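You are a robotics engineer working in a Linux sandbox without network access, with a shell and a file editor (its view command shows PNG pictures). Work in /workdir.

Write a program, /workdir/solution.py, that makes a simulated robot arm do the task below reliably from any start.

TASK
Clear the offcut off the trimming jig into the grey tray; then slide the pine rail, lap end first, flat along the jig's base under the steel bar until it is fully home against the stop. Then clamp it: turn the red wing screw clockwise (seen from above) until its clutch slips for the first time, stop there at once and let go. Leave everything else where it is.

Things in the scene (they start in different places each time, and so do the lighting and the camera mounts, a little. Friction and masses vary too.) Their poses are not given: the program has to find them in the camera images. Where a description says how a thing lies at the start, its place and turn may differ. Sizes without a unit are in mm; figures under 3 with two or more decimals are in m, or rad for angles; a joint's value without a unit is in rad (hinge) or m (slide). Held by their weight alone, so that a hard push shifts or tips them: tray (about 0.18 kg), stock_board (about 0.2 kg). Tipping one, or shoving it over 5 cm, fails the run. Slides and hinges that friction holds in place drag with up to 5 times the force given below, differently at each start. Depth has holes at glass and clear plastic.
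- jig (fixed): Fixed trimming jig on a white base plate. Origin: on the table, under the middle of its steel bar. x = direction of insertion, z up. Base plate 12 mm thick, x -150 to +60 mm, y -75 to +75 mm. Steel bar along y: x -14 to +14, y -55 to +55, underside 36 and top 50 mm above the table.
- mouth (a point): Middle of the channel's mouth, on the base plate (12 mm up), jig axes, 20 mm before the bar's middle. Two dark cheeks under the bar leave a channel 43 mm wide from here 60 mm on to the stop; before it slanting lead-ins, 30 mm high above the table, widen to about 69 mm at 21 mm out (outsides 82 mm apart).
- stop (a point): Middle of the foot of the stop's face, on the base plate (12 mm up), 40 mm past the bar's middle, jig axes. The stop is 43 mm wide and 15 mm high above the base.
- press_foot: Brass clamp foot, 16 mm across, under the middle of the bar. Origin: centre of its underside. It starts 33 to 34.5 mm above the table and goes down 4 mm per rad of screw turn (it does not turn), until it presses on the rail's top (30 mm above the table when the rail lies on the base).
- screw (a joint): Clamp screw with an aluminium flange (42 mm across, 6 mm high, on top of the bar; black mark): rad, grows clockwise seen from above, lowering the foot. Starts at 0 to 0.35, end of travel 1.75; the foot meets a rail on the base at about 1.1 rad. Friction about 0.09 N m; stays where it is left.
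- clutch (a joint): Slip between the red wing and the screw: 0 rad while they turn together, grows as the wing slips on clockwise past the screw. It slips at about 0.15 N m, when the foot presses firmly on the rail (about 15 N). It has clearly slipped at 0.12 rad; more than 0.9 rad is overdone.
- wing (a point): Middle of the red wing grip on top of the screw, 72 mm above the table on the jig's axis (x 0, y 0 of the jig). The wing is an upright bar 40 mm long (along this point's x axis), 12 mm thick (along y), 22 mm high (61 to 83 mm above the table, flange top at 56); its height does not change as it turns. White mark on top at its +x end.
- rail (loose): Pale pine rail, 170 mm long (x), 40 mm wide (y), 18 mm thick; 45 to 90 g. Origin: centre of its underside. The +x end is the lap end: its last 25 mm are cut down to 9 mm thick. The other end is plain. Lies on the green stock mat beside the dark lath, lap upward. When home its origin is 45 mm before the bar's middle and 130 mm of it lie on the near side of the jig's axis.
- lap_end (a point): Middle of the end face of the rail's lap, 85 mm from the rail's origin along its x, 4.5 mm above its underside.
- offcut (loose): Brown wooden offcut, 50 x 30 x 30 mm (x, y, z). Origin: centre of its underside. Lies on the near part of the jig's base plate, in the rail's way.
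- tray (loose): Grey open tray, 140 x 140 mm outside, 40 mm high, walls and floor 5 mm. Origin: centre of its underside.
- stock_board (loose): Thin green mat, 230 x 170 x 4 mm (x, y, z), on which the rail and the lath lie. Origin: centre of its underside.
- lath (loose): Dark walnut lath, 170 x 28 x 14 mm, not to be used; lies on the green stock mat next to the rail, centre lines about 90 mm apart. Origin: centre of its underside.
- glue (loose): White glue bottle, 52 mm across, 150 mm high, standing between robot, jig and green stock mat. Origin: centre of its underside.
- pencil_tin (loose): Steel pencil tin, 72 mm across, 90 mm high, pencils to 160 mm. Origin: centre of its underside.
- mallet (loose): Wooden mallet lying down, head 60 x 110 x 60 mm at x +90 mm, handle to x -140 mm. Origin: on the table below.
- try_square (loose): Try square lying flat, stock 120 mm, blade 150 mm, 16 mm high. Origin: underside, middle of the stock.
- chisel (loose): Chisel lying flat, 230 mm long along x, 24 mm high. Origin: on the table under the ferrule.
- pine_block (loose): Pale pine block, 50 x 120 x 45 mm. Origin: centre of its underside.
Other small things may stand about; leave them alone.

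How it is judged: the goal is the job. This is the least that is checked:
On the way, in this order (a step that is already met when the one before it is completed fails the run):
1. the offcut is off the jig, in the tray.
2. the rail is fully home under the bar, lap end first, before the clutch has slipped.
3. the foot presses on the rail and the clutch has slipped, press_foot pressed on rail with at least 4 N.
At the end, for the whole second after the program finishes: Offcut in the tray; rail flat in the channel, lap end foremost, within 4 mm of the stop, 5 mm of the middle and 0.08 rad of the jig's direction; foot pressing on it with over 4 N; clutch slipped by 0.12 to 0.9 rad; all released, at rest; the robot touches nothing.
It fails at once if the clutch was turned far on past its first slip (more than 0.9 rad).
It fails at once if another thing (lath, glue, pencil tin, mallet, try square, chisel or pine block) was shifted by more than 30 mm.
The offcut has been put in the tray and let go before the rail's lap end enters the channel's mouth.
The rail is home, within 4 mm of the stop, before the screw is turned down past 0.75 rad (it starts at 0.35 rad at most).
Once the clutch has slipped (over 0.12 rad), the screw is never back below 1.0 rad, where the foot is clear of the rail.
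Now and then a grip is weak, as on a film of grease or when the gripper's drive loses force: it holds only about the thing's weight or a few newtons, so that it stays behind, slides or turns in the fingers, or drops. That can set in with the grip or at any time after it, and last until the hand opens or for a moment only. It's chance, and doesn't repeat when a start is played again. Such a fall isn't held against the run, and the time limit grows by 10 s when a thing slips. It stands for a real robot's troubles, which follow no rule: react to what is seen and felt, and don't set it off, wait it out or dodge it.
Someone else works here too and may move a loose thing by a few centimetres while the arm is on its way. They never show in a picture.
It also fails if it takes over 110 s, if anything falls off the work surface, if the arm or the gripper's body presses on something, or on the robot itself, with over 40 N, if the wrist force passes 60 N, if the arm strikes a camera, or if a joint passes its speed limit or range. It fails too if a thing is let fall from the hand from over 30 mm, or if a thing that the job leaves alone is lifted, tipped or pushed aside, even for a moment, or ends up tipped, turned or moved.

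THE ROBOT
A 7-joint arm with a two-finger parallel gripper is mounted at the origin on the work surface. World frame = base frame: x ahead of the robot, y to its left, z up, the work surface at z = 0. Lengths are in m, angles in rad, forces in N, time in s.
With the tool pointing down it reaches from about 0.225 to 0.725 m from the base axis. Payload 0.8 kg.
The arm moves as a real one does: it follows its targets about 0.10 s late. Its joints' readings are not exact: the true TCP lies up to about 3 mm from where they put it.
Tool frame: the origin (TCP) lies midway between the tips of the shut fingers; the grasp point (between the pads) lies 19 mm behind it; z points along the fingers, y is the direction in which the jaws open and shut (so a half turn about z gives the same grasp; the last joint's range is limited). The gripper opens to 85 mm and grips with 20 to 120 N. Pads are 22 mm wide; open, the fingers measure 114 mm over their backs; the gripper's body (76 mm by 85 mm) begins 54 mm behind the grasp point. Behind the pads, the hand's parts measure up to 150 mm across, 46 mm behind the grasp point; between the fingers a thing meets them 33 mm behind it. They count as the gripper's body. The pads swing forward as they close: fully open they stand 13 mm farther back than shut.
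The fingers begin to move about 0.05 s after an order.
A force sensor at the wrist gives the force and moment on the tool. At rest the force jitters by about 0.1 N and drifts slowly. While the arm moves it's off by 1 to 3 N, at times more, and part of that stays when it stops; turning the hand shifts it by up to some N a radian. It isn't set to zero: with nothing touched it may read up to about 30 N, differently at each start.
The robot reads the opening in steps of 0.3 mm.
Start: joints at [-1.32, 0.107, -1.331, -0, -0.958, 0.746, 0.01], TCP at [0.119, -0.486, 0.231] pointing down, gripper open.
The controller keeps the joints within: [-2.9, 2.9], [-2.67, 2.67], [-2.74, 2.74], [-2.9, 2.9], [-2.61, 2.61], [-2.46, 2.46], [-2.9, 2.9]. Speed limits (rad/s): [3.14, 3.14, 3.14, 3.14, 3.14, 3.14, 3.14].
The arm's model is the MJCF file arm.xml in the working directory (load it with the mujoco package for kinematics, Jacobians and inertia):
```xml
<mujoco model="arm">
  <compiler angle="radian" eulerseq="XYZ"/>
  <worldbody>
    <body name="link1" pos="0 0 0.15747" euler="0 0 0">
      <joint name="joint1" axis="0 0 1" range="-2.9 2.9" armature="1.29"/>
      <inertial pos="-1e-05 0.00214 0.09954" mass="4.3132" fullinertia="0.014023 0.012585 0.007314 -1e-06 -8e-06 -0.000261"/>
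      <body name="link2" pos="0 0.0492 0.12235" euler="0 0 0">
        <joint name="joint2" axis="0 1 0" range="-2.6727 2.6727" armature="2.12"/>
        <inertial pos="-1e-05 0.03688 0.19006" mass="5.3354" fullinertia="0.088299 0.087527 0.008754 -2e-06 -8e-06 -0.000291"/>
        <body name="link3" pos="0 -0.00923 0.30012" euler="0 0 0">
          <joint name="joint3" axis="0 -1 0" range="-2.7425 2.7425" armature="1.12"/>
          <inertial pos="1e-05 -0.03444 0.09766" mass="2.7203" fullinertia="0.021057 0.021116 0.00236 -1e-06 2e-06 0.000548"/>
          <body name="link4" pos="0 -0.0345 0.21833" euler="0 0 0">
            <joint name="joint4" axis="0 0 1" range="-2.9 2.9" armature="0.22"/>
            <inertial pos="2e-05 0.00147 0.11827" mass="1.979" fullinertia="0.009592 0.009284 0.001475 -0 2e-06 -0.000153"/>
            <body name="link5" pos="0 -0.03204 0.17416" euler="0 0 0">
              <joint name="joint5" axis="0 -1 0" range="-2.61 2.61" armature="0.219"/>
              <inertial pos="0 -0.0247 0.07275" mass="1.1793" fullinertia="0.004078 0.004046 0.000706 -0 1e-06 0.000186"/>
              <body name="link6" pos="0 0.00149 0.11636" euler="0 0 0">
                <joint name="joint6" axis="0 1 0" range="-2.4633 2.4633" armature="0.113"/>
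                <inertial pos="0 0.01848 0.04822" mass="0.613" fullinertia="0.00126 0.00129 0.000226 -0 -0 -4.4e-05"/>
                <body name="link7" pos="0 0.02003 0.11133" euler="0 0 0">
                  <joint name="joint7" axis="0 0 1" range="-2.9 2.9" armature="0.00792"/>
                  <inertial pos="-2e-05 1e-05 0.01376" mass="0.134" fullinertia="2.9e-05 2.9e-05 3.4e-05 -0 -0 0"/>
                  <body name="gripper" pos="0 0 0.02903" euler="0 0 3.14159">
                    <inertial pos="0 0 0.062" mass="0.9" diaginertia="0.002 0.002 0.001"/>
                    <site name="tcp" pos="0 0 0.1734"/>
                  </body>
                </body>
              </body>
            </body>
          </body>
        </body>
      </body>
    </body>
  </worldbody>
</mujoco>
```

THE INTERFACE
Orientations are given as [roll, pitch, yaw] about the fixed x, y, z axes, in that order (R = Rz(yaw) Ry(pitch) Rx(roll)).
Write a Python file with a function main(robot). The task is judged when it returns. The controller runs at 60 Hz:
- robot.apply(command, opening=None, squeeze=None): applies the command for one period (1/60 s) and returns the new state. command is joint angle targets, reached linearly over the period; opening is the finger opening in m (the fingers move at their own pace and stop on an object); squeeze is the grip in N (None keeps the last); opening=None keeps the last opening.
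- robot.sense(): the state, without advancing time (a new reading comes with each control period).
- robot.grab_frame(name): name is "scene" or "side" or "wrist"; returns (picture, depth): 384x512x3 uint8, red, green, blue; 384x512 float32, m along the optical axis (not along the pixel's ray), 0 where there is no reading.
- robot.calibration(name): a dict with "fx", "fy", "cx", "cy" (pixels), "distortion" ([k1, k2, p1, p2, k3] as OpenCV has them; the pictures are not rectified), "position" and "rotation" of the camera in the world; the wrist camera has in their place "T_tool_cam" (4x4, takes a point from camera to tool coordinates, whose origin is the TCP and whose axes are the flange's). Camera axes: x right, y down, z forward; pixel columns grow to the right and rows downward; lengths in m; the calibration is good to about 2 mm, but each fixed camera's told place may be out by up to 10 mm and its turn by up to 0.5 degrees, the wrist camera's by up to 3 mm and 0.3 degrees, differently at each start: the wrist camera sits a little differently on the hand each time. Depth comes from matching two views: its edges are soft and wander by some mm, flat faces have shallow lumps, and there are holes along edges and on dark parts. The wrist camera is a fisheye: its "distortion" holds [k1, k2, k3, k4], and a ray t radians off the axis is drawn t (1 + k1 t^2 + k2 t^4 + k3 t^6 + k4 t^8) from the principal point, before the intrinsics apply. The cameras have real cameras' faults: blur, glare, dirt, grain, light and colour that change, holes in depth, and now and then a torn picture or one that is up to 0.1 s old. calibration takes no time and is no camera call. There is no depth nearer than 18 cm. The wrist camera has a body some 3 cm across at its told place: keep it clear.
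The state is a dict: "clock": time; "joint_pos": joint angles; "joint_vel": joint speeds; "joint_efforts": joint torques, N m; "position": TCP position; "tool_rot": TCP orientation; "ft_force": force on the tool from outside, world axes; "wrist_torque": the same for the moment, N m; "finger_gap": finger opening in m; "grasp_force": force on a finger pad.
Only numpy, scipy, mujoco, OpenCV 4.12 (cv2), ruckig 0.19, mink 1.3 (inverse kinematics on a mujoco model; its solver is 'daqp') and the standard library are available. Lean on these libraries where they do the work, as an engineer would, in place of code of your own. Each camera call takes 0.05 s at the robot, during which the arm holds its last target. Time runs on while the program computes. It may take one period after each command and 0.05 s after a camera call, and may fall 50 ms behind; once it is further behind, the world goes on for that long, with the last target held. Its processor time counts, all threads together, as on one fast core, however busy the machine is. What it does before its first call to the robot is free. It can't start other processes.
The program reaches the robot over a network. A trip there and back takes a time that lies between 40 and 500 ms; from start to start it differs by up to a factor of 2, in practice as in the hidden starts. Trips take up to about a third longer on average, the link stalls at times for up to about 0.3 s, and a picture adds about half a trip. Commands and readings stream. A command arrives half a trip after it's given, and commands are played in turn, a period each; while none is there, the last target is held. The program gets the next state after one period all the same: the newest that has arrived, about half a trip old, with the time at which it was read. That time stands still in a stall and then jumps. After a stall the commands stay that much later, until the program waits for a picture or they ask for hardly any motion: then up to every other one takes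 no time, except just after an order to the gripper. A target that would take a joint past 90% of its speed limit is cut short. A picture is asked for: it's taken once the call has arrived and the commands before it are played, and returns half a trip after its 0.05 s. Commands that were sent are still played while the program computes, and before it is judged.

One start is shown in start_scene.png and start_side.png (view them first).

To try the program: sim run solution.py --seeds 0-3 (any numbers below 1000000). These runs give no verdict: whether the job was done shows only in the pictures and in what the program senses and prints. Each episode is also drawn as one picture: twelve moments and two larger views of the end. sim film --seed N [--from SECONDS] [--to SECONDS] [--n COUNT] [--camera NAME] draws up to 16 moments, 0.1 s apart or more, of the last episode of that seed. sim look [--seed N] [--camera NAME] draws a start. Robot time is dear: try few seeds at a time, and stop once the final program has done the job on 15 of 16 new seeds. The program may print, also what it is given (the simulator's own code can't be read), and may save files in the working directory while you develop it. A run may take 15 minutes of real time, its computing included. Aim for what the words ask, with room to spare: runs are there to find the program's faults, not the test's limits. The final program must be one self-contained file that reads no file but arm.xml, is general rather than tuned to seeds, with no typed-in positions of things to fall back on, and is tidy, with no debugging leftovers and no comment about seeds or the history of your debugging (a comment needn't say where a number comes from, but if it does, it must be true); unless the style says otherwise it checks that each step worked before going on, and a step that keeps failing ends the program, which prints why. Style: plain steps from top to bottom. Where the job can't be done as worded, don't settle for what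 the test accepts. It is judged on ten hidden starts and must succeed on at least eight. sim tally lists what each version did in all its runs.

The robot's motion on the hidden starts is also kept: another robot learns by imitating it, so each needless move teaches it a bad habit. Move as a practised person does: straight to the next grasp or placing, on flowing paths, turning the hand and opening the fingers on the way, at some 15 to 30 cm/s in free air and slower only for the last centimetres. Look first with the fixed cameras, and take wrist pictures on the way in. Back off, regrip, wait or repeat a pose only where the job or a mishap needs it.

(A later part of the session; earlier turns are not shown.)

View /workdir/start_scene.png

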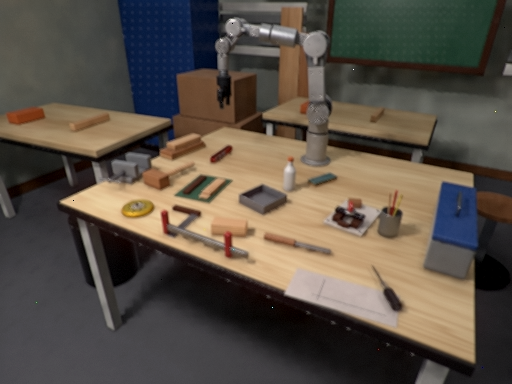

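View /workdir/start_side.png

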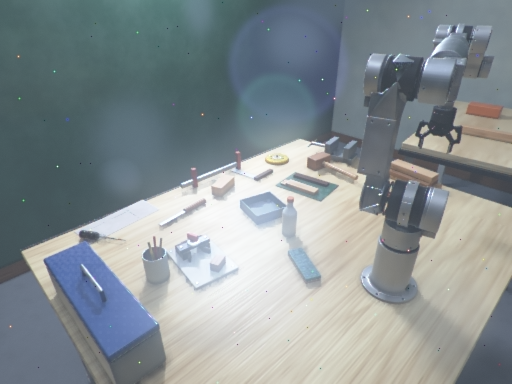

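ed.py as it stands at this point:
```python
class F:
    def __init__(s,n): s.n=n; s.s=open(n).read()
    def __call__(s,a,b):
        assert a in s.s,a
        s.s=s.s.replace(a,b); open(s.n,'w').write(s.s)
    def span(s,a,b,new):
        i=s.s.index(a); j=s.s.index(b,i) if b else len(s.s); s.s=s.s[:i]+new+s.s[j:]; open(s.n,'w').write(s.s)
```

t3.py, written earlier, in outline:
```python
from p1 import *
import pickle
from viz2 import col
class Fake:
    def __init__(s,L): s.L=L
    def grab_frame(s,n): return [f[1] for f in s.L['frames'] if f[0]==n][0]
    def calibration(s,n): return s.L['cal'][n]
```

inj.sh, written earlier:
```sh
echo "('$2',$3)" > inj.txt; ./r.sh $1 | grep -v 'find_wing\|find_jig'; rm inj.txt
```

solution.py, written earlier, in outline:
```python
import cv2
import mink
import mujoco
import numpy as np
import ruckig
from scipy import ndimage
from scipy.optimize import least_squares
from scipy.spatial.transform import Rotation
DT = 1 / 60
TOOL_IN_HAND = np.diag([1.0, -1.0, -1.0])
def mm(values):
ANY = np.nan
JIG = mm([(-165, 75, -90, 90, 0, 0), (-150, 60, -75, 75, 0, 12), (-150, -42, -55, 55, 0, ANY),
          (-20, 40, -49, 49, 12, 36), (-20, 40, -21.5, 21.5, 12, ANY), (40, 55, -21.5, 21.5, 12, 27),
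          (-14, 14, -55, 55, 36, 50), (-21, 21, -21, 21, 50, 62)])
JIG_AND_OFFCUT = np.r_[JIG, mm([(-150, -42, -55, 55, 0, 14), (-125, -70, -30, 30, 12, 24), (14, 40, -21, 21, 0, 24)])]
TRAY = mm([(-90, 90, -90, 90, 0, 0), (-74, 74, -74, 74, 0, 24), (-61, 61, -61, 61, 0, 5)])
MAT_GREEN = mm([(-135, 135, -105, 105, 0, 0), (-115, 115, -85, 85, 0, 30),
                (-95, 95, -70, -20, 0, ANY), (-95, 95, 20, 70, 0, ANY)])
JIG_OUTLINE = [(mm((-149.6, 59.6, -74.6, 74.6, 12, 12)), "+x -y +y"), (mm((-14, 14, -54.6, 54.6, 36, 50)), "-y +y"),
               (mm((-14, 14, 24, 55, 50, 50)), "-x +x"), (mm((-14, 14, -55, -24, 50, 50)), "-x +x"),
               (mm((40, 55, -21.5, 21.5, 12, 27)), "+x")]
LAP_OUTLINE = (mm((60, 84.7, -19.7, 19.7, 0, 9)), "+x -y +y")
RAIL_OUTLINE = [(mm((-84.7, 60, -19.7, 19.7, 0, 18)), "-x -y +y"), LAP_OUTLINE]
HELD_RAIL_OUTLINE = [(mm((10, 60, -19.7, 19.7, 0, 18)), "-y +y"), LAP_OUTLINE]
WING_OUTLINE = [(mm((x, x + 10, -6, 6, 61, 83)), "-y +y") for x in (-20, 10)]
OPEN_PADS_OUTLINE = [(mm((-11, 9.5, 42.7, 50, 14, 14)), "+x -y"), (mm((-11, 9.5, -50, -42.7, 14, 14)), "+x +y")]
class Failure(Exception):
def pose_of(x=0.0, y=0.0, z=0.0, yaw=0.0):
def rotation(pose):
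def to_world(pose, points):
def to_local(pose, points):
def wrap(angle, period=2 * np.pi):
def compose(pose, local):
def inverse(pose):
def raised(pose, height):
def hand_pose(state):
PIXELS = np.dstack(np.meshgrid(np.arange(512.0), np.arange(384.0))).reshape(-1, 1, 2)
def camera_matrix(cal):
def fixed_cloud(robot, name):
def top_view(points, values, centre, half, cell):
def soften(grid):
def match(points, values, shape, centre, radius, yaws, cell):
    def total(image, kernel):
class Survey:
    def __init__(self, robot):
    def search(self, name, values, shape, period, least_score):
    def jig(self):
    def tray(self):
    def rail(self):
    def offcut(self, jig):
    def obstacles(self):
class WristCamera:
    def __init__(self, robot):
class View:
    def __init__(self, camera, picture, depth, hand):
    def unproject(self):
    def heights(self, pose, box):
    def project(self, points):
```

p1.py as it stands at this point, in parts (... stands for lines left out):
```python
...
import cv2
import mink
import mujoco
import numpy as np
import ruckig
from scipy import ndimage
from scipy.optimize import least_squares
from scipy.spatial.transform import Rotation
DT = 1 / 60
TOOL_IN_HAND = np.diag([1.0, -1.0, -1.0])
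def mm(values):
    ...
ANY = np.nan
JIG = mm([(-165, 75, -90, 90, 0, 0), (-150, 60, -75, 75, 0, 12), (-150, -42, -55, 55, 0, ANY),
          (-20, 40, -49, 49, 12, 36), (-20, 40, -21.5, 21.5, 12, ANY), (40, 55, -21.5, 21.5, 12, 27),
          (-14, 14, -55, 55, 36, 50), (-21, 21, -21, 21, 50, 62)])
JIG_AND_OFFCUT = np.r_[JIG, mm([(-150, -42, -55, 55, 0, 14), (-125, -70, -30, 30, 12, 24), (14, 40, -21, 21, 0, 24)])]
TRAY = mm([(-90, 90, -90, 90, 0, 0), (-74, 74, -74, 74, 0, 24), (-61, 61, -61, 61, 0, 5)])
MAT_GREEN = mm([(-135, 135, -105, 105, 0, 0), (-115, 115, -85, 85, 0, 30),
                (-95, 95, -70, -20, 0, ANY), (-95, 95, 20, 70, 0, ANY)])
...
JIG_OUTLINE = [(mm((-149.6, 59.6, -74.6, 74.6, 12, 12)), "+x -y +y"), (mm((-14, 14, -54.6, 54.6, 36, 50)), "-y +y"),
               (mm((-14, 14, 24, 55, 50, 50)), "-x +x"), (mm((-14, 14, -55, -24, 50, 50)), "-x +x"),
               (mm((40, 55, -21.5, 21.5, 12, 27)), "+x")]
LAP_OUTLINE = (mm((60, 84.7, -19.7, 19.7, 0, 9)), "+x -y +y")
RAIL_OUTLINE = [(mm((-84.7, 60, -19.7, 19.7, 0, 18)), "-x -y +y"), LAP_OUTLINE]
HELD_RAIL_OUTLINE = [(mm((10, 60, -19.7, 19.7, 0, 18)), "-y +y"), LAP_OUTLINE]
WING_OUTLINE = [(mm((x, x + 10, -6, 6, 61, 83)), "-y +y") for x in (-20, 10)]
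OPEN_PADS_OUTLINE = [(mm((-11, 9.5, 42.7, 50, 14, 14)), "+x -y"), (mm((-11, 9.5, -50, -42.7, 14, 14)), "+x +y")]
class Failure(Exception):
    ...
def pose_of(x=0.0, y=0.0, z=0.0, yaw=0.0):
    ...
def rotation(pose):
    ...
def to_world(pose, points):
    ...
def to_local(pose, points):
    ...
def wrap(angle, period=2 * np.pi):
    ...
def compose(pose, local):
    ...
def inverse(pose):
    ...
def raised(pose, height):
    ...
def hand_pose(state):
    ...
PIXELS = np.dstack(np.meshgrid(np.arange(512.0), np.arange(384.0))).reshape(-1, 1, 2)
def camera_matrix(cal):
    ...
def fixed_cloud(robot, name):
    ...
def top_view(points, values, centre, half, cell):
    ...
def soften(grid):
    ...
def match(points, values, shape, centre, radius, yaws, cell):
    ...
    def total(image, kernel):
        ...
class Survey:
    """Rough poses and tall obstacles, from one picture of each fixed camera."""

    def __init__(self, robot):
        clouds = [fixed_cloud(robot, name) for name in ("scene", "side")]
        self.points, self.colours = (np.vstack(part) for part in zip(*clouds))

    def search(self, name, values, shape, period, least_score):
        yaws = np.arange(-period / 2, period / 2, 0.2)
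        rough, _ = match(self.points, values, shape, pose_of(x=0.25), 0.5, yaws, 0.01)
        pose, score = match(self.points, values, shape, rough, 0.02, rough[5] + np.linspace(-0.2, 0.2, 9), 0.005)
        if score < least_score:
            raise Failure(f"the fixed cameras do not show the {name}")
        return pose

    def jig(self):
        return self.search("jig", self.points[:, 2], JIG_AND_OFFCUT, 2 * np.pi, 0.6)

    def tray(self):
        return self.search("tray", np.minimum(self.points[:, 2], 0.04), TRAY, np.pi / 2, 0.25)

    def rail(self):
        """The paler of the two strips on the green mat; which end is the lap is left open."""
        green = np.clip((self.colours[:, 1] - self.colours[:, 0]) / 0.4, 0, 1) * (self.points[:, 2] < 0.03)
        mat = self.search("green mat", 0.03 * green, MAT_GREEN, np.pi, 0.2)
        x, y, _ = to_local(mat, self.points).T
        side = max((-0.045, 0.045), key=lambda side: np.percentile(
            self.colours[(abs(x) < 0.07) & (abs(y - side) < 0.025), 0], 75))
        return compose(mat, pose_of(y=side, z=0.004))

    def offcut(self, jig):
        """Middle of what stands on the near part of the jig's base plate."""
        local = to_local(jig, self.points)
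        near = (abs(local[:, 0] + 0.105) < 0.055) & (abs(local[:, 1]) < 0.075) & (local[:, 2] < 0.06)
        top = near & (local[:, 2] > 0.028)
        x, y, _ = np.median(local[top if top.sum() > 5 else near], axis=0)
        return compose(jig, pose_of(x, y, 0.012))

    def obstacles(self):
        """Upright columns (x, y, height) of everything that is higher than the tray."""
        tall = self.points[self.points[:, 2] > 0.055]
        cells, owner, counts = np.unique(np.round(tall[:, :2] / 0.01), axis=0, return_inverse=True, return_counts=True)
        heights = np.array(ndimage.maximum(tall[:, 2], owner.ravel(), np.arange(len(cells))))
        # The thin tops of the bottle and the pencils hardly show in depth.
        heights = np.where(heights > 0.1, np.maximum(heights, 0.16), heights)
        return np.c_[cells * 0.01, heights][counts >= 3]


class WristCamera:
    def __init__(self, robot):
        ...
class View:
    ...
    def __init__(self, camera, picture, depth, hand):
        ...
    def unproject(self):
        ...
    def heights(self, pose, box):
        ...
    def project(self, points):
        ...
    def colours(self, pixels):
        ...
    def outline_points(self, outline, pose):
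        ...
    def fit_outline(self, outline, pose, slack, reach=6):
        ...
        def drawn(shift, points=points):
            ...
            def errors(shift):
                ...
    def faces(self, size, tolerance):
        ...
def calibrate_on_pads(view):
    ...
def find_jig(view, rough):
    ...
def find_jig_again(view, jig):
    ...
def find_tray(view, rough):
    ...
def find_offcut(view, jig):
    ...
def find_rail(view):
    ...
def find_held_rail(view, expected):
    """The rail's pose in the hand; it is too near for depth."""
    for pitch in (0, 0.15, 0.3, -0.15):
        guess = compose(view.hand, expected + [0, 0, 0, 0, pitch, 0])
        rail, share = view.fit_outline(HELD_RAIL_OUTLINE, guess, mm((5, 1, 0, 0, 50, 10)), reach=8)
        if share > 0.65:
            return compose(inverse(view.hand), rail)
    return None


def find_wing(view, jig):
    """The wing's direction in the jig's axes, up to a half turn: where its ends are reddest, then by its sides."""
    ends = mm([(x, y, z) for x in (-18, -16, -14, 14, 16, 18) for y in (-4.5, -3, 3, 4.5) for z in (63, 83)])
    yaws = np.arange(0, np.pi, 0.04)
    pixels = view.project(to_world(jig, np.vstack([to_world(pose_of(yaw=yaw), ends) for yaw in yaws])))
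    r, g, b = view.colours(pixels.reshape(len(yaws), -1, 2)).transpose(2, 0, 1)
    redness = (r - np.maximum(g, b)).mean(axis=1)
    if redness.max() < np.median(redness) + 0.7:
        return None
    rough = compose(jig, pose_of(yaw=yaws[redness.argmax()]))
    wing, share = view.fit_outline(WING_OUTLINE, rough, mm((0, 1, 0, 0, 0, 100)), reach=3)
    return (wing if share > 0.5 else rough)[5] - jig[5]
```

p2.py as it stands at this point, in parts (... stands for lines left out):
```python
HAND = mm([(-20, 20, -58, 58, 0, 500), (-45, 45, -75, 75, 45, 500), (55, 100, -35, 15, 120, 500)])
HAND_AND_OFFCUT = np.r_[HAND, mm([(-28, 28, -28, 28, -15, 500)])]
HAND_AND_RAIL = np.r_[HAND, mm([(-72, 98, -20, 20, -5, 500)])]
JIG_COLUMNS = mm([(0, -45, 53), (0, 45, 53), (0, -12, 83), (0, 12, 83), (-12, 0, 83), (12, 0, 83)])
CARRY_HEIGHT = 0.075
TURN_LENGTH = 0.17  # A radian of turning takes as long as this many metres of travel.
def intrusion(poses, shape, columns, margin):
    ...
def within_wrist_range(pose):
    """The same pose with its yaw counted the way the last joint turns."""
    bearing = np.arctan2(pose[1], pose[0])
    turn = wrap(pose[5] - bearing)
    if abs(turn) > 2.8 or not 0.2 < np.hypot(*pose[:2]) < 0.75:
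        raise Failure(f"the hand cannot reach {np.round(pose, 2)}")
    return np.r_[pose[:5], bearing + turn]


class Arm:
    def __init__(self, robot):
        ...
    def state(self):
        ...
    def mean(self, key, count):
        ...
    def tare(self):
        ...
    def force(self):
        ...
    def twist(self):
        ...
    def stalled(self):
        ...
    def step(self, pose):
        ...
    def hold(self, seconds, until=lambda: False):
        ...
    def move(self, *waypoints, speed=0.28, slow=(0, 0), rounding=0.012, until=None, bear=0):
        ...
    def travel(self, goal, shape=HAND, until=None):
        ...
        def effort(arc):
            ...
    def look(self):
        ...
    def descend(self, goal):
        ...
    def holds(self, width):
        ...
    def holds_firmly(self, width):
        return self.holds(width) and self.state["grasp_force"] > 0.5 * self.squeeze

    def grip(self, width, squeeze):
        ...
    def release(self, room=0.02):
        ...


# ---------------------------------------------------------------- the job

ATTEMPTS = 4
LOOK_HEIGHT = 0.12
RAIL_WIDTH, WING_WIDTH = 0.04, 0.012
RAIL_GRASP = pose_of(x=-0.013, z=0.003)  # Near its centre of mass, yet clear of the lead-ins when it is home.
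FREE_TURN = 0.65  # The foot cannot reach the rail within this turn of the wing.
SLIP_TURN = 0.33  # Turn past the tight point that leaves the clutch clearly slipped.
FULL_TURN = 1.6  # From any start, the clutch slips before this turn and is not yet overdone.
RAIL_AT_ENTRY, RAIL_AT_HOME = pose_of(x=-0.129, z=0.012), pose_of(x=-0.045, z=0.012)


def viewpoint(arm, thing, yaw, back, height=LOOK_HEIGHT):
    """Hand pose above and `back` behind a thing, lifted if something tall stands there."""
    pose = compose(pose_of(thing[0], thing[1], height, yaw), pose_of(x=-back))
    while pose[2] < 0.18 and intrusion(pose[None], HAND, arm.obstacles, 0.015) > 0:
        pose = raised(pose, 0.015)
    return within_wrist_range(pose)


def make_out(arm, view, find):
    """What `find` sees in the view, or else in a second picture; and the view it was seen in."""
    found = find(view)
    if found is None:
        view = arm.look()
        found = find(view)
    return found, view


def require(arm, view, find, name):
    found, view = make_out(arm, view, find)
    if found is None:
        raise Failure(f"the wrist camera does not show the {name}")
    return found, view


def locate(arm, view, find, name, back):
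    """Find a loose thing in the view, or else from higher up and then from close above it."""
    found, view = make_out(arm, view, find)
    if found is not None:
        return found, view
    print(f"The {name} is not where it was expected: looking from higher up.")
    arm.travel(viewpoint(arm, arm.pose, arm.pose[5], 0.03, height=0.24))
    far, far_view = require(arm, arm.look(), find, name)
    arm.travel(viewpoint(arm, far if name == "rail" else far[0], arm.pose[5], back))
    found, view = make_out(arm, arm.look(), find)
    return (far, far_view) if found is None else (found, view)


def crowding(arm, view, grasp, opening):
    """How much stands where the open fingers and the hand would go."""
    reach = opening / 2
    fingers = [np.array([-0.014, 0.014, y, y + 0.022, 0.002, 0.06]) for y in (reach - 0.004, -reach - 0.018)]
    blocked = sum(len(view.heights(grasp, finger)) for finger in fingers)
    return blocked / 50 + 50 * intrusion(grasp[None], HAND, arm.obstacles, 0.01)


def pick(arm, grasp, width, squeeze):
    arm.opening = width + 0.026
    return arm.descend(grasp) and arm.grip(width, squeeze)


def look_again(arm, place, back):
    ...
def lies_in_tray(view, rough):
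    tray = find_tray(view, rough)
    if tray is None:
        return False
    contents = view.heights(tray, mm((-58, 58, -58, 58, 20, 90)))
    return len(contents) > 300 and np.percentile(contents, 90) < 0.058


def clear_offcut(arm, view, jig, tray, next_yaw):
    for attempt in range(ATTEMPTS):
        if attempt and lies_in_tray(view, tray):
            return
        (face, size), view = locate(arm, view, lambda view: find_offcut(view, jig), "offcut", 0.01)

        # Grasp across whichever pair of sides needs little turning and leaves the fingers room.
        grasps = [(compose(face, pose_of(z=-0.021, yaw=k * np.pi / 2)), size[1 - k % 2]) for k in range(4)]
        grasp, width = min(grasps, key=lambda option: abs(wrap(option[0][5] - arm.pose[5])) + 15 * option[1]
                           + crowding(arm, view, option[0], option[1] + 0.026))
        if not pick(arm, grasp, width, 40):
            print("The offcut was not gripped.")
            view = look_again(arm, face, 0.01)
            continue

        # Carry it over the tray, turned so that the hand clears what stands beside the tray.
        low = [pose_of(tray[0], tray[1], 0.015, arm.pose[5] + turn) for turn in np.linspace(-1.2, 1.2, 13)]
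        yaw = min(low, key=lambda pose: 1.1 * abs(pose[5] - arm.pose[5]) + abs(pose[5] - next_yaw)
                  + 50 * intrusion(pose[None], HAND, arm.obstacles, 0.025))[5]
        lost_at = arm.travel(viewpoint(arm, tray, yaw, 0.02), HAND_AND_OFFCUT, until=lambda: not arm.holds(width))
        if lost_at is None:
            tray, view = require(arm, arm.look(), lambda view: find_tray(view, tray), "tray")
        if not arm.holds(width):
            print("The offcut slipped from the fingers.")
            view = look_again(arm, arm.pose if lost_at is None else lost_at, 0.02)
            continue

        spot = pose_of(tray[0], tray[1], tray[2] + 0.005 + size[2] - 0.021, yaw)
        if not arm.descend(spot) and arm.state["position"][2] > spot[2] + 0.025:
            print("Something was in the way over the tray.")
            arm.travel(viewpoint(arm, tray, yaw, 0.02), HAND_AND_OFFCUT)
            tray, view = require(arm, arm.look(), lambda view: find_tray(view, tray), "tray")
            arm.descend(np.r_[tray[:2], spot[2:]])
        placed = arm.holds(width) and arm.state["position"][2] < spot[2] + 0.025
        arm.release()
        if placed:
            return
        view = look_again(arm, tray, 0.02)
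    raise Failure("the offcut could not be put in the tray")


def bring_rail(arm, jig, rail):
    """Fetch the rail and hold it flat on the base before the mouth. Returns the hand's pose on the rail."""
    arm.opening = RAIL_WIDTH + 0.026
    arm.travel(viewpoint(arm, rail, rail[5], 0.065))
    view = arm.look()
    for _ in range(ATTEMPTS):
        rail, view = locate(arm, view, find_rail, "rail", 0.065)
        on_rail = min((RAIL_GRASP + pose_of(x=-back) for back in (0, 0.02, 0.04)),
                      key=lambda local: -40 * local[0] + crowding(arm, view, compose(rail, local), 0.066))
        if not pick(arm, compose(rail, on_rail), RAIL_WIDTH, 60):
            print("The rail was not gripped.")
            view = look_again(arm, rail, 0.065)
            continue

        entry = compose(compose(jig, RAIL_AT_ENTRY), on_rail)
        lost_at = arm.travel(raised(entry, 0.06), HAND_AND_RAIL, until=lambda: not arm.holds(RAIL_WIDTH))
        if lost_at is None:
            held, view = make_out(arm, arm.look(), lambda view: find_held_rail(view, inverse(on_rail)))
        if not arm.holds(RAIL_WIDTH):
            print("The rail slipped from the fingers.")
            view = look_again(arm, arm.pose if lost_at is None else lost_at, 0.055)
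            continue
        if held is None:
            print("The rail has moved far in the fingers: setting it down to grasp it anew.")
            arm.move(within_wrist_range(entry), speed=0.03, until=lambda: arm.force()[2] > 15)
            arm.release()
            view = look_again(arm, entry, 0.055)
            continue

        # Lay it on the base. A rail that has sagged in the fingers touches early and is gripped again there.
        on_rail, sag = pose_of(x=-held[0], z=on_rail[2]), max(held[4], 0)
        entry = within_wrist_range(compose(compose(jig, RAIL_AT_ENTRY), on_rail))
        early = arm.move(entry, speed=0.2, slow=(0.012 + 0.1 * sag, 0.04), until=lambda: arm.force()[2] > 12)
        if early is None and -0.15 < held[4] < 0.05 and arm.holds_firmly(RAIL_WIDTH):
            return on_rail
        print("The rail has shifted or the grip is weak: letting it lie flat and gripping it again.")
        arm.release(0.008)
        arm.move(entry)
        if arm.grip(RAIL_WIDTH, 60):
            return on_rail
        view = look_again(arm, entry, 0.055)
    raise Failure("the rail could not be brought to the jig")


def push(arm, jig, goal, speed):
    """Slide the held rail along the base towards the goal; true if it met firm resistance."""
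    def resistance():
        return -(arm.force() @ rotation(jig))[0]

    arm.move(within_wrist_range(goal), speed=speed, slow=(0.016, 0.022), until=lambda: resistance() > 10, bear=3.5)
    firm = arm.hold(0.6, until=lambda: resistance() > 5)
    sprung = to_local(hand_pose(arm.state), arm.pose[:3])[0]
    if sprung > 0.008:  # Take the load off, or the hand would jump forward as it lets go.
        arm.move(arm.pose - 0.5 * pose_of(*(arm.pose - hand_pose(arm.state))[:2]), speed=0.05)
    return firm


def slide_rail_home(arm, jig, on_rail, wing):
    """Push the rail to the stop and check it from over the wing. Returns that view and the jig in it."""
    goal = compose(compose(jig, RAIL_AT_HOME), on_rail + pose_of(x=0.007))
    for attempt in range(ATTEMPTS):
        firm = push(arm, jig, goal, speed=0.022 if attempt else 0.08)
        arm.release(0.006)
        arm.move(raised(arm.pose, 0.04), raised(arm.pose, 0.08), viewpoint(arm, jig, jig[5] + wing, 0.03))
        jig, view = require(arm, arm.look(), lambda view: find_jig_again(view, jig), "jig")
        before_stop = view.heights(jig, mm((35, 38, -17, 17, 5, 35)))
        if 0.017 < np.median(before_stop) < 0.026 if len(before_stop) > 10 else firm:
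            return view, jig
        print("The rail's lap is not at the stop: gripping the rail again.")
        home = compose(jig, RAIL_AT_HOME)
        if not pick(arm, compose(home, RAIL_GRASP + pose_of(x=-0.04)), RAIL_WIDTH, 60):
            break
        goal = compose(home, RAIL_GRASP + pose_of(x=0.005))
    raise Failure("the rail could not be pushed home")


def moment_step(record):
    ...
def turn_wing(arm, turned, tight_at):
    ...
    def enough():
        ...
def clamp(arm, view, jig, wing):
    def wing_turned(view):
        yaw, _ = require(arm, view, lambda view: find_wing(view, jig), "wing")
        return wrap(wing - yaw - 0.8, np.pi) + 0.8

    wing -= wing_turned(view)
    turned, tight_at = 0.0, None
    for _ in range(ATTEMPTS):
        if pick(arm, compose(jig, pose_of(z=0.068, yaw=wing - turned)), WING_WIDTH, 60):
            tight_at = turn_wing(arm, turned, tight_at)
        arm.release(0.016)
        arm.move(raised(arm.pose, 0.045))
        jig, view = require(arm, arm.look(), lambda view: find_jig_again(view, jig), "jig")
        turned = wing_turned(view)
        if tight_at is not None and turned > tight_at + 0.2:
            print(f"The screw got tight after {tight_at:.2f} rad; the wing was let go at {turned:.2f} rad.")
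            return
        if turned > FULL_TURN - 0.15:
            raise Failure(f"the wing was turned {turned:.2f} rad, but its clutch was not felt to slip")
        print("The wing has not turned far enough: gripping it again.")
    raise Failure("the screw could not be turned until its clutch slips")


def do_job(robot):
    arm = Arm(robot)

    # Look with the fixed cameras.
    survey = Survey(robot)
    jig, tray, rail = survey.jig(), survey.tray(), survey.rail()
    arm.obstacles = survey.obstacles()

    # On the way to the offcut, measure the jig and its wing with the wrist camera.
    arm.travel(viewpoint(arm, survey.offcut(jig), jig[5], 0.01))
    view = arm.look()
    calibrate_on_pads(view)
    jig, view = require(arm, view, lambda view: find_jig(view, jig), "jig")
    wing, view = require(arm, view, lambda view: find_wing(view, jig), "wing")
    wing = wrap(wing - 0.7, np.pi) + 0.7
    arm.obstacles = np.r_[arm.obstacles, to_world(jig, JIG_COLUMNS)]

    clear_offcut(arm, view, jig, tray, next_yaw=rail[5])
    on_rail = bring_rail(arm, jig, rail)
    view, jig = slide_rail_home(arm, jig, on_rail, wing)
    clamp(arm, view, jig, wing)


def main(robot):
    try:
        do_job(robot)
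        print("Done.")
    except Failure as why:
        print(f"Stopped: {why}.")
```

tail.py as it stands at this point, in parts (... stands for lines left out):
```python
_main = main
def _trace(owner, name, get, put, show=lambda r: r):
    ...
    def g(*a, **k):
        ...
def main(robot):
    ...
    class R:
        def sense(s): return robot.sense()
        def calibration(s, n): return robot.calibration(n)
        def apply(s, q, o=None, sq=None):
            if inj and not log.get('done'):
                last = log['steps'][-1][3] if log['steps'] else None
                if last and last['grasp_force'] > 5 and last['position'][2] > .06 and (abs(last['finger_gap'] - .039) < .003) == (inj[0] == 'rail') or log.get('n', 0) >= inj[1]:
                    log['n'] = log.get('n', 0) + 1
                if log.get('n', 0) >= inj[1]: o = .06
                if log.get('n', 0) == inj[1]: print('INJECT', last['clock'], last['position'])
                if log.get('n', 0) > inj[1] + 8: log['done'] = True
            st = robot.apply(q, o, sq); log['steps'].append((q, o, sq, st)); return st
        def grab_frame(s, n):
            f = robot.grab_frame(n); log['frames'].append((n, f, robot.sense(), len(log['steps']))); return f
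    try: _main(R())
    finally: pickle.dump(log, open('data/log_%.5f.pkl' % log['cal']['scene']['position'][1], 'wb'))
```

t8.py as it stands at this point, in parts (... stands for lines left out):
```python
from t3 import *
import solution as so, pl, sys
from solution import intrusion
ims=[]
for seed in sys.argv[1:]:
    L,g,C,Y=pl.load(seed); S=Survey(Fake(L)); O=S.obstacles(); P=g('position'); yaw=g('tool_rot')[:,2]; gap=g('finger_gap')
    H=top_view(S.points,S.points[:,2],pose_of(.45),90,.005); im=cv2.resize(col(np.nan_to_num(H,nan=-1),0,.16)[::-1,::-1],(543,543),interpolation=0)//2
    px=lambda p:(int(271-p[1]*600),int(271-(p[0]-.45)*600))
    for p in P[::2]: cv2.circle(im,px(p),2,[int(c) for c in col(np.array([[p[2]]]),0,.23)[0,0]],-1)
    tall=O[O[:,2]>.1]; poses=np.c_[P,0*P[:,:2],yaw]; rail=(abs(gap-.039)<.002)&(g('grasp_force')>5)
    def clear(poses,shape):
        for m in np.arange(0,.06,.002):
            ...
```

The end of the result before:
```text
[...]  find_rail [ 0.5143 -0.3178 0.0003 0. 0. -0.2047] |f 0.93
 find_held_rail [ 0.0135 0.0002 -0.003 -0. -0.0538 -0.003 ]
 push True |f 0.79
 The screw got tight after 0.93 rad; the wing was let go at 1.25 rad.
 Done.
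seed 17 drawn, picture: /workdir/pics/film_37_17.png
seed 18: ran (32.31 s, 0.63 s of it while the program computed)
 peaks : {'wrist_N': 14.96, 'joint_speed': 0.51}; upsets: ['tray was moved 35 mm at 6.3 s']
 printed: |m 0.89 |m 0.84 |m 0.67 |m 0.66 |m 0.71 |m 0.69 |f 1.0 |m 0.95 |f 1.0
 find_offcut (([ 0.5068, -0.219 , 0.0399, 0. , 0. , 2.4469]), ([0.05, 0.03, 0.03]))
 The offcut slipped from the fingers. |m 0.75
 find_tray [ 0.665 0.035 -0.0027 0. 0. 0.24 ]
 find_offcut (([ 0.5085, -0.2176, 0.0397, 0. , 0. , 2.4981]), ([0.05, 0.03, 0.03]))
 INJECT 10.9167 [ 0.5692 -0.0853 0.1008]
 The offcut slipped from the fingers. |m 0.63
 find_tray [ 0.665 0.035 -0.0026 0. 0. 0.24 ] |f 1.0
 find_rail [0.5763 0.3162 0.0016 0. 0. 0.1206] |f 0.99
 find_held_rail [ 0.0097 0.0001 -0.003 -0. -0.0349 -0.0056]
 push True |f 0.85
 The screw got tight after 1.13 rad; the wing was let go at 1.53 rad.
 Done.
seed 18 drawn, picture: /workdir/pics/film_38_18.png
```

```bash
cd /workdir; python pl.py 18; python pl.py 14; python t8.py 14 15 16 17 18 13
```

View /workdir/fr18.png

View /workdir/fr14.png

View /workdir/o0.png

```text
14 clear hand 0.028 rail 0.026 max z rail 0.139 Fz slide 8.8
15 clear hand 0.006 rail 0.030 max z rail 0.140 Fz slide 6.8
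16 clear hand 0.024 rail 0.022 max z rail 0.078 Fz slide 6.4
17 clear hand 0.018 rail 0.030 max z rail 0.138 Fz slide 6.0
18 clear hand 0.050 rail 0.034 max z rail 0.080 Fz slide 5.9
13 clear hand 0.028 rail 0.026 max z rail 0.159 Fz slide 8.5
```

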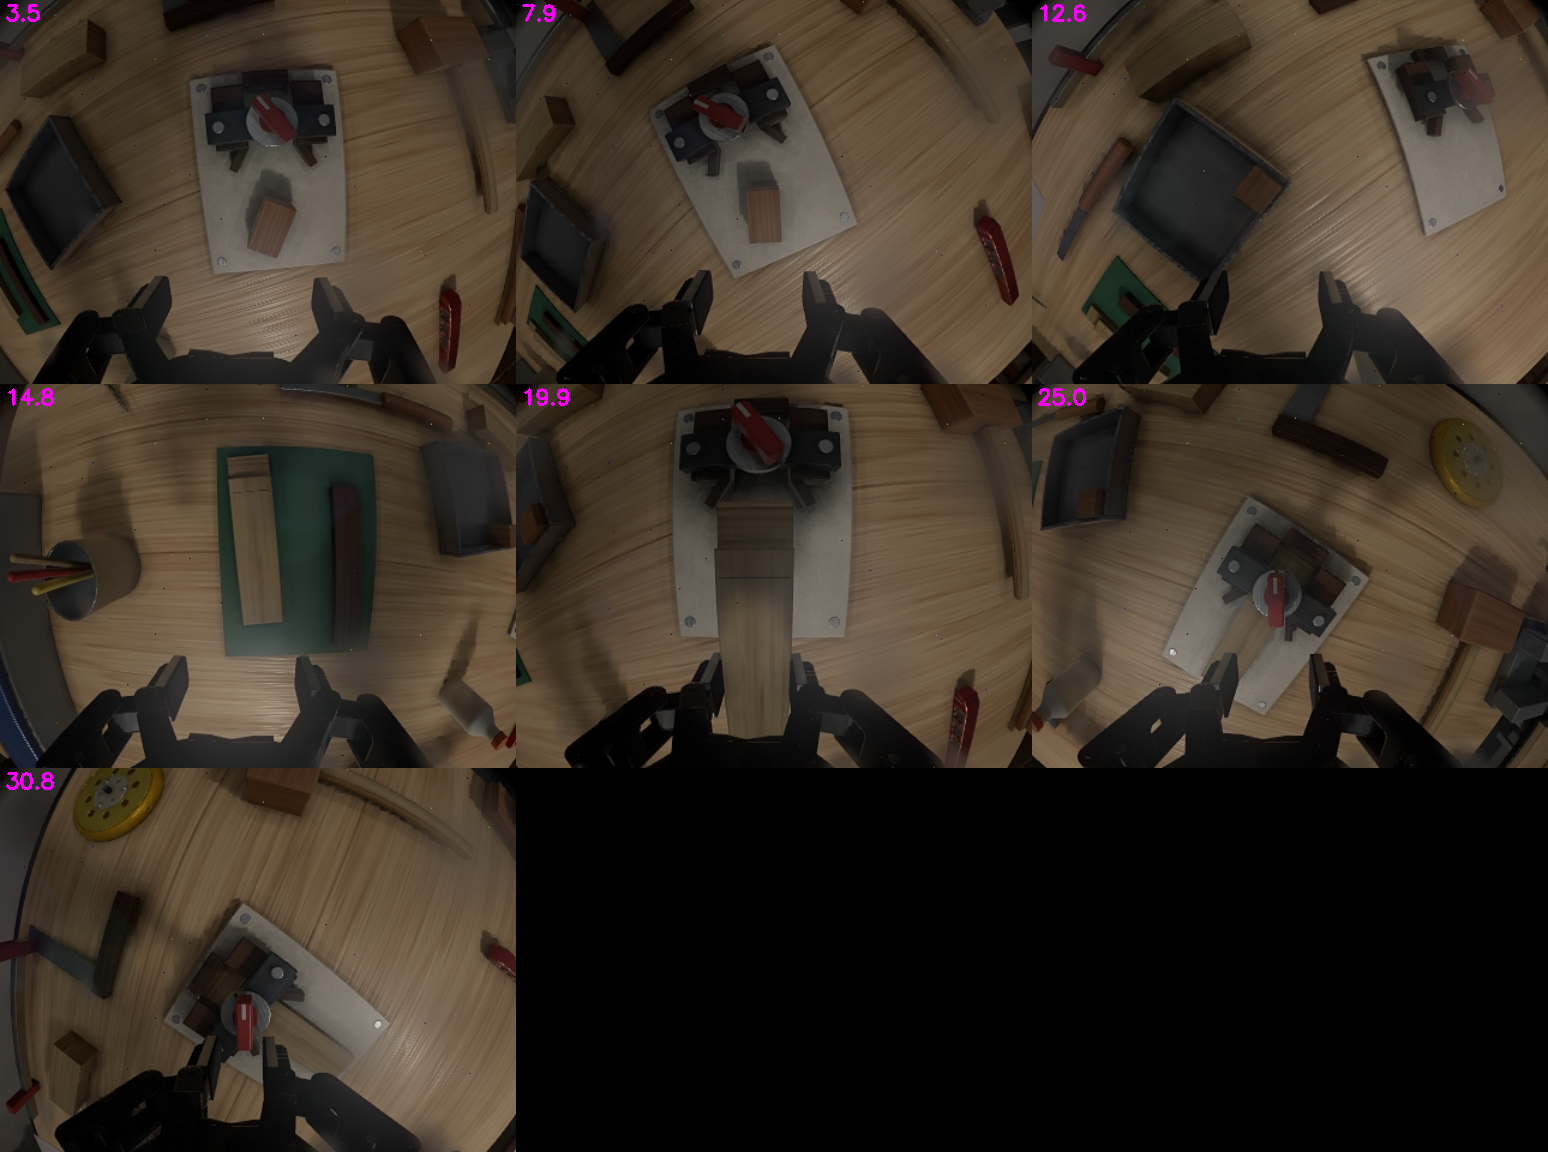

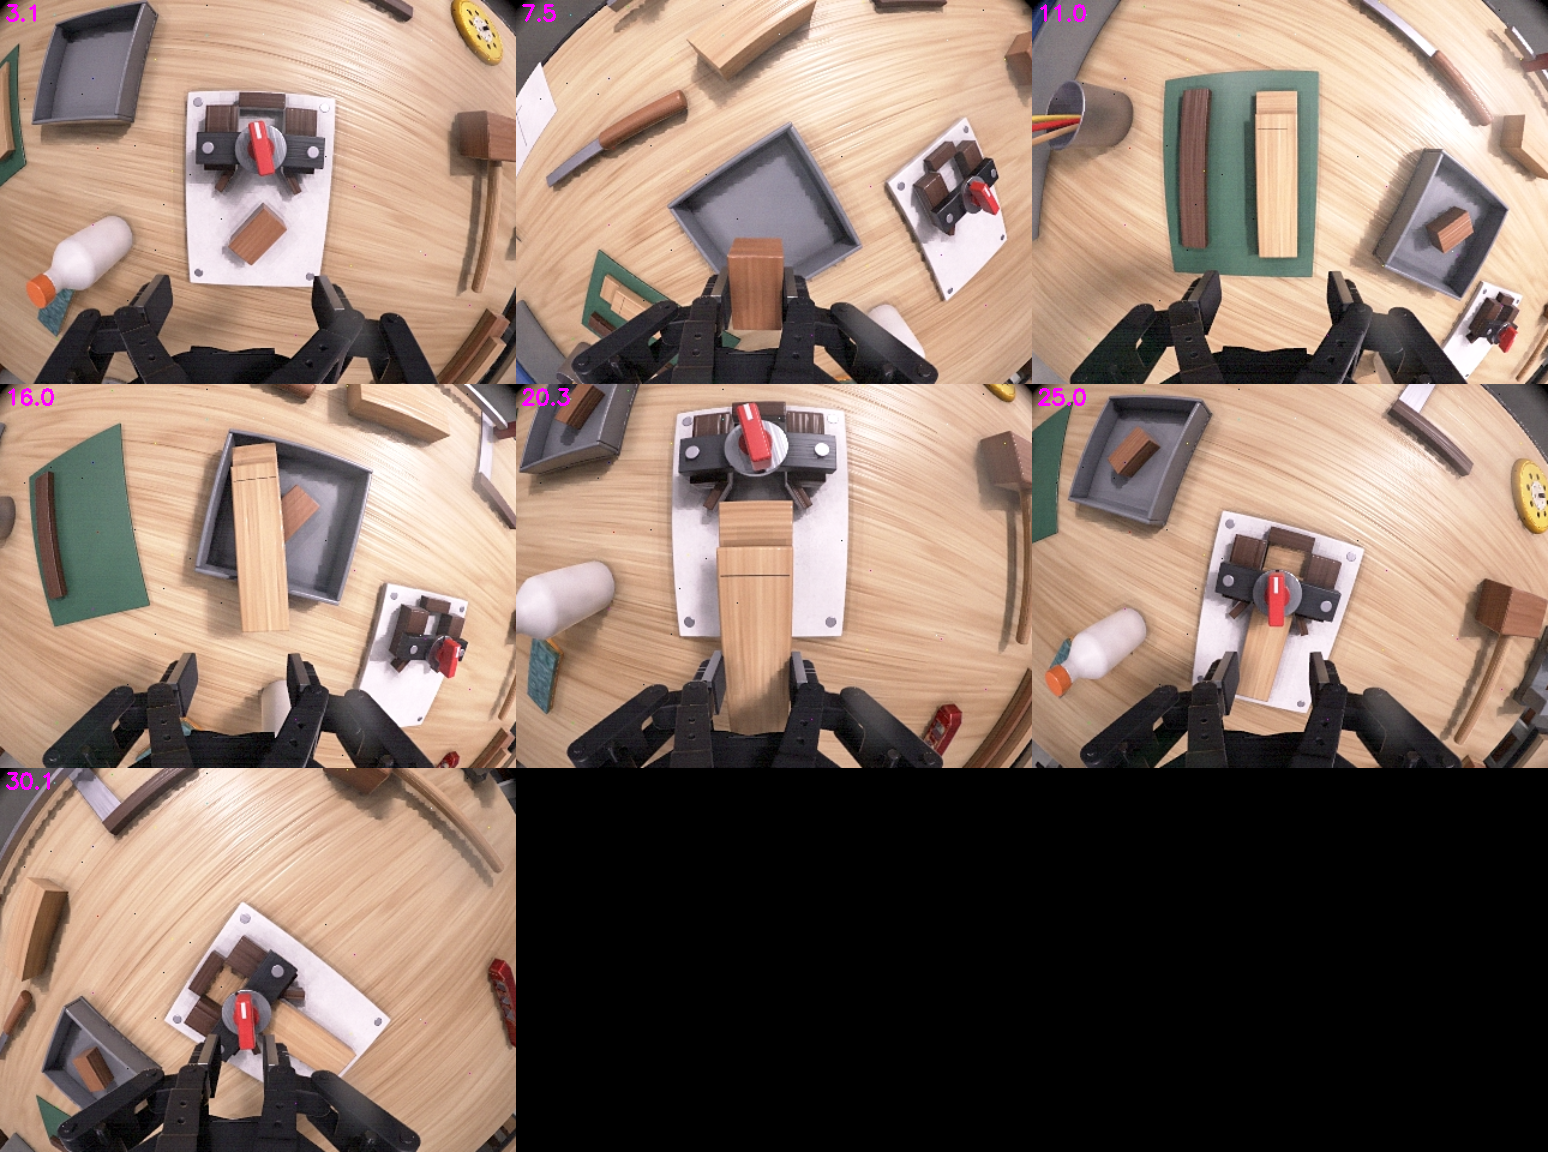

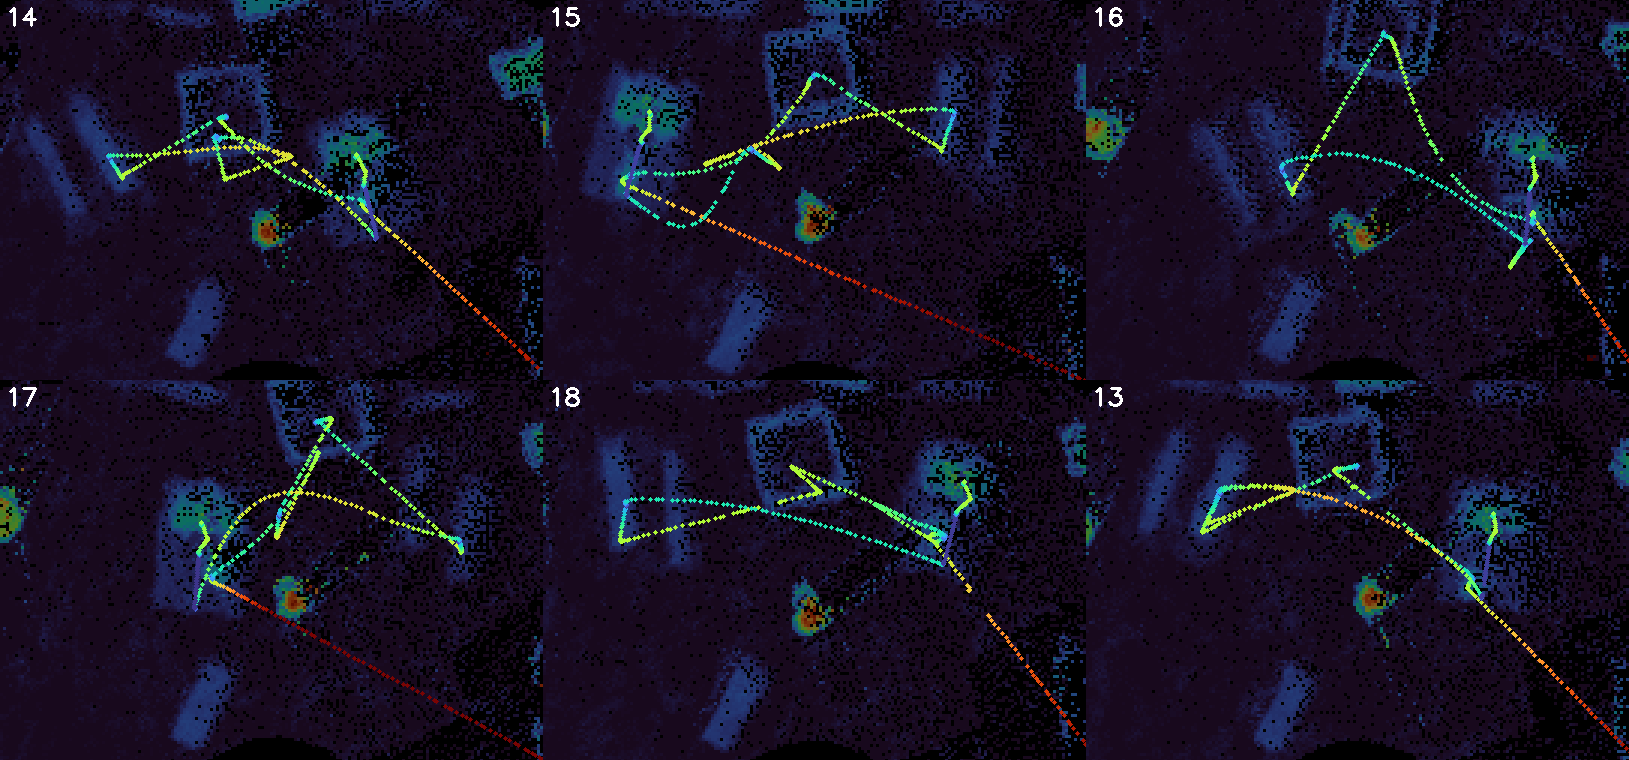

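```bash
cd /workdir; python - <<'E'
from ed import F
p=F('p1.py'); q=F('p2.py'); t=F('tail.py')
p.span("    for pitch in (0, 0.15, 0.3, -0.15):","def find_wing",'''    best, best_share = None, 0.55
    for slide, pitch in [(0, 0), (0, 0.15), (0, 0.3)] + [(slide, 0) for slide in mm((9, -9, 18, -18, 27, -27))]:
        guess = compose(view.hand, expected + [slide, 0, 0, 0, pitch, 0])
        rail, share = view.fit_outline(HELD_RAIL_OUTLINE, guess, mm((5, 1, 0, 0, 50, 10)), reach=8)
        if share > best_share + 0.1:
            best, best_share = compose(inverse(view.hand), rail), share
        if best_share > 0.87:
            break
    return best


''')
q.span("def viewpoint(","def make_out",'''def viewpoint(arm, thing, yaw, back, height=LOOK_HEIGHT):
    """Hand pose above and `back` behind a thing; steeper and higher if something tall stands there."""
    above = pose_of(thing[0], thing[1], height, yaw)
    poses = [compose(above, pose_of(x=-back * (1 - k / 2), z=0.035 * k)) for k in range(3)]
    return within_wrist_range(min(poses, key=lambda pose: intrusion(pose[None], HAND, arm.obstacles, 0.025)))


''')
q.span("def locate(","def crowding",'''def locate(arm, view, find, name):
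    """Find a loose thing in the view, or else from higher up."""
    found, view = make_out(arm, view, find)
    if found is not None:
        return found, view
    print(f"The {name} is not where it was expected: looking from higher up.")
    arm.travel(viewpoint(arm, arm.pose, arm.pose[5], 0.03, height=0.23))
    return require(arm, arm.look(), find, name)


''')
q('"offcut", 0.01)','"offcut")'); q('"rail", 0.065)','"rail")')
q("    arm.opening = width + 0.026\n    return","    arm.opening = width + 0.026\n    if arm.pose[2] > LOOK_HEIGHT + 0.05:\n        arm.travel(raised(grasp, 0.07))\n    return")
q("np.hypot(*pose[:2]) < 0.75","np.hypot(*pose[:2]) < 0.77")
q("RAIL_WIDTH, 60)","RAIL_WIDTH, RAIL_SQUEEZE)"); q("WING_WIDTH, 60)","WING_WIDTH, WING_SQUEEZE)"); q("width, 40)","width, OFFCUT_SQUEEZE)")
q("RAIL_GRASP = ","OFFCUT_SQUEEZE, RAIL_SQUEEZE, WING_SQUEEZE = 40, 35, 60\nRAIL_GRASP = ")
q("> 0.5 * self.squeeze","> 0.7 * self.squeeze")
q("else 0.08)","else 0.065)"); q("slow=(0.016, 0.022)","slow=(0.018, 0.022)")
q.span("    # Look with the fixed","    clear_offcut(arm, view",'''    # Look with the fixed cameras.
    try:
        survey = Survey(robot)
    except Failure:
        survey = Survey(robot)
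    arm.obstacles = survey.obstacles

    # On the way to the offcut, measure the jig and its wing with the wrist camera.
    arm.travel(viewpoint(arm, survey.offcut, survey.jig[5], 0.01))
    view = arm.look()
    calibrate_on_pads(view)
    jig, view = require(arm, view, lambda view: find_jig(view, survey.jig), "jig")
    wing, view = require(arm, view, lambda view: find_wing(view, jig), "wing")
    wing = wrap(wing - 0.7, np.pi) + 0.7  # Of its two directions, the one that leaves room to turn clockwise.

    # The fixed cameras misplace everything by about as much as they misplaced the jig.
    error = pose_of(*(jig - survey.jig)[:2])
    tray, rail = survey.tray + error, survey.rail + error
    arm.obstacles = np.r_[survey.obstacles + error[:3], to_world(jig, JIG_COLUMNS)]

''')
p.span("        self.points, self.colours = (np.vstack","    def search",'''        self.points, self.colours = (np.vstack(part) for part in zip(*clouds))
        self.jig = self.search("jig", self.points[:, 2], JIG_AND_OFFCUT, 2 * np.pi, 0.6)
        self.tray = self.search("tray", np.minimum(self.points[:, 2], 0.04), TRAY, np.pi / 2, 0.25)
        self.rail, self.offcut, self.obstacles = self.rough_rail(), self.rough_offcut(), self.tall_things()

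''')
p.span("    def jig(self)","    def rail(self)","")
p("def rail(self)","def rough_rail(self)"); p("def offcut(self, jig)","def rough_offcut(self)"); p("def obstacles(self)","def tall_things(self)")
p("local = to_local(jig, self.points)\n        near","local = to_local(self.jig, self.points)\n        near"); p("return compose(jig, pose_of(x, y, 0.012))","return compose(self.jig, pose_of(x, y, 0.012))")
t("            if inj and not log.get('done'):","""            last = log['steps'][-1][3] if log['steps'] else None
            if inj and inj[0] == 'wing' and last and not log.get('done'):
                if last['grasp_force'] > 5 and last['finger_gap'] < .015 or log.get('n', 0) >= inj[1]: log['n'] = log.get('n', 0) + 1
                if log.get('n', 0) >= inj[1]:
                    if o > 0: log['done'] = True
                    else: o = .022
            elif inj and inj[0] == 'slide' and last and not log.get('done'):
                if last['position'][2] < .02 and last['grasp_force'] > 5 and sum(f[0] == 'wrist' for f in log['frames']) >= 4 or log.get('n', 0) >= inj[1]: log['n'] = log.get('n', 0) + 1
                if log.get('n', 0) >= inj[1]:
                    if o > 0: log['done'] = True
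                    else: o = .042
            elif inj and inj[0] == 'high':
                if not log.get('done'):
                    log['done'] = True
                    for nm in ('find_rail', 'find_offcut'):
                        globals()[nm] = (lambda f: lambda v, *a: f(v, *a) if v.hand[2] > .2 else None)(globals()[nm])
            elif inj and not log.get('done'):""")
E
sed -i 's/S.obstacles()/S.obstacles/; s/^from t3 import \*/from t3 import *\nfrom solution import Survey/' t8.py
bash inj.sh 19 wing 45; bash inj.sh 20 wing 125; bash inj.sh 21 slide 50; bash inj.sh 22 high 0
```

```text
seed 19: ran (32.38 s, 0.35 s of it while the program computed)
 peaks : {'wrist_N': 10.99, 'joint_speed': 0.41}
 printed: |m 0.85 |m 0.81 |m 0.48 |m 0.55 |m 0.71 |m 0.72 |f 0.97 |m 0.95 |f 0.94
 find_offcut (([ 0.4949, -0.299 , 0.0404, 0. , 0. , 0.343 ]), ([0.05, 0.03, 0.03])) |m 0.75
 find_tray [ 0.5015 0.0382 -0.0019 0. 0. 0.24 ] |f 1.0
 find_rail [0.4839 0.2987 0.0025 0. 0. 0.3231] |f 1.0
 find_held_rail [ 0.0123 -0.0002 -0.003 -0. -0.0069 -0.0037]
 push True |f 0.79
 The wing has not turned far enough: gripping it again. |f 0.69
 The screw got tight after 0.84 rad; the wing was let go at 1.20 rad.
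 Done.
seed 19 drawn, picture: /workdir/pics/film_39_19.png
seed 20: ran (36.94 s, 0.44 s of it while the program computed)
 peaks : {'wrist_N': 11.73, 'joint_speed': 0.47}; upsets: ['tray was moved 26 mm at 6.0 s']
 printed: |m 0.83 |m 0.79 |m 0.57 |m 0.59 |m 0.82 |m 0.87 |f 1.0 |m 0.95 |f 0.83
 find_offcut (([ 0.3909, -0.3014, 0.042 , 0. , 0. , 2.8966]), ([0.05, 0.03, 0.03])) |m 0.79
 find_tray [ 0.5764 0.1171 -0.0009 0. 0. 0.11 ] |f 1.0
 find_rail [0.5384 0.2808 0.0024 0. 0. 0.2493]
 The rail slipped from the fingers. |f 1.0
 find_rail [0.5382 0.2804 0.0033 0. 0. 0.2502] |f 1.0
 find_held_rail [ 0.013 0. -0.003 0. -0.0103 -0.0034]
 push True |f 0.84
 The wing has not turned far enough: gripping it again. |f 0.64
 The screw got tight after 1.06 rad; the wing was let go at 1.38 rad.
 Done.
seed 20 drawn, picture: /workdir/pics/film_40_20.png
seed 21: ran (49.98 s, 0.53 s of it while the program computed)
 peaks : {'wrist_N': 18.09, 'joint_speed': 0.53}
 printed: |m 0.86 |m 0.81 |m 0.57 |m 0.6 |m 0.69 |m 0.68 |f 1.0 |m 0.94 |f 0.91
 find_offcut (([0.4864, 0.3143, 0.0406, 0. , 0. , 2.8198]), ([0.05, 0.03, 0.03])) |m 0.78
 find_tray [ 0.637 -0.0037 -0.0021 0. 0. -0.15 ] |f 1.0
 find_rail [ 0.5712 -0.2722 0.0007 0. 0. -0.1876]
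 The rail slipped from the fingers. |f 1.0
 find_rail [ 0.5686 -0.2703 0.0023 0. 0. -0.1857] |f 1.0
 find_held_rail [ 0.012 0.0001 -0.003 -0. -0.0251 -0.0047]
 push False |f 0.87
 The rail's lap is not at the stop: gripping the rail again.
 push False |f 0.87
 The rail's lap is not at the stop: gripping the rail again.
 push True |f 0.85
 The screw got tight after 1.16 rad; the wing was let go at 1.52 rad.
 Done.
seed 21 drawn, picture: /workdir/pics/film_41_21.png
seed 22: ran (34.47 s, 0.57 s of it while the program computed)
 peaks : {'wrist_N': 12.6, 'joint_speed': 0.39}
 printed: |m 0.89 |m 0.86 |m 0.59 |m 0.6 |m 0.56 |m 0.61 |f 1.0 |m 0.94 |f 0.89
 The offcut is not where it was expected: looking from higher up.
 find_offcut (([ 0.4572, -0.241 , 0.0391, 0. , 0. , 3.1416]), ([0.05, 0.03, 0.03])) |m 0.76
 find_tray [ 0.6179 -0.0292 -0.0029 0. 0. 0.11 ]
 The rail is not where it was expected: looking from higher up. |f 1.0
 find_rail [0.5449 0.2779 0.0001 0. 0. 0.2442] |f 0.96
 find_held_rail [ 0.0131 0.0004 -0.003 0. -0.0619 -0.0108]
 push True |f 0.86
 The screw got tight after 0.91 rad; the wing was let go at 1.28 rad.
 Done.
seed 22 drawn, picture: /workdir/pics/film_42_22.png
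```

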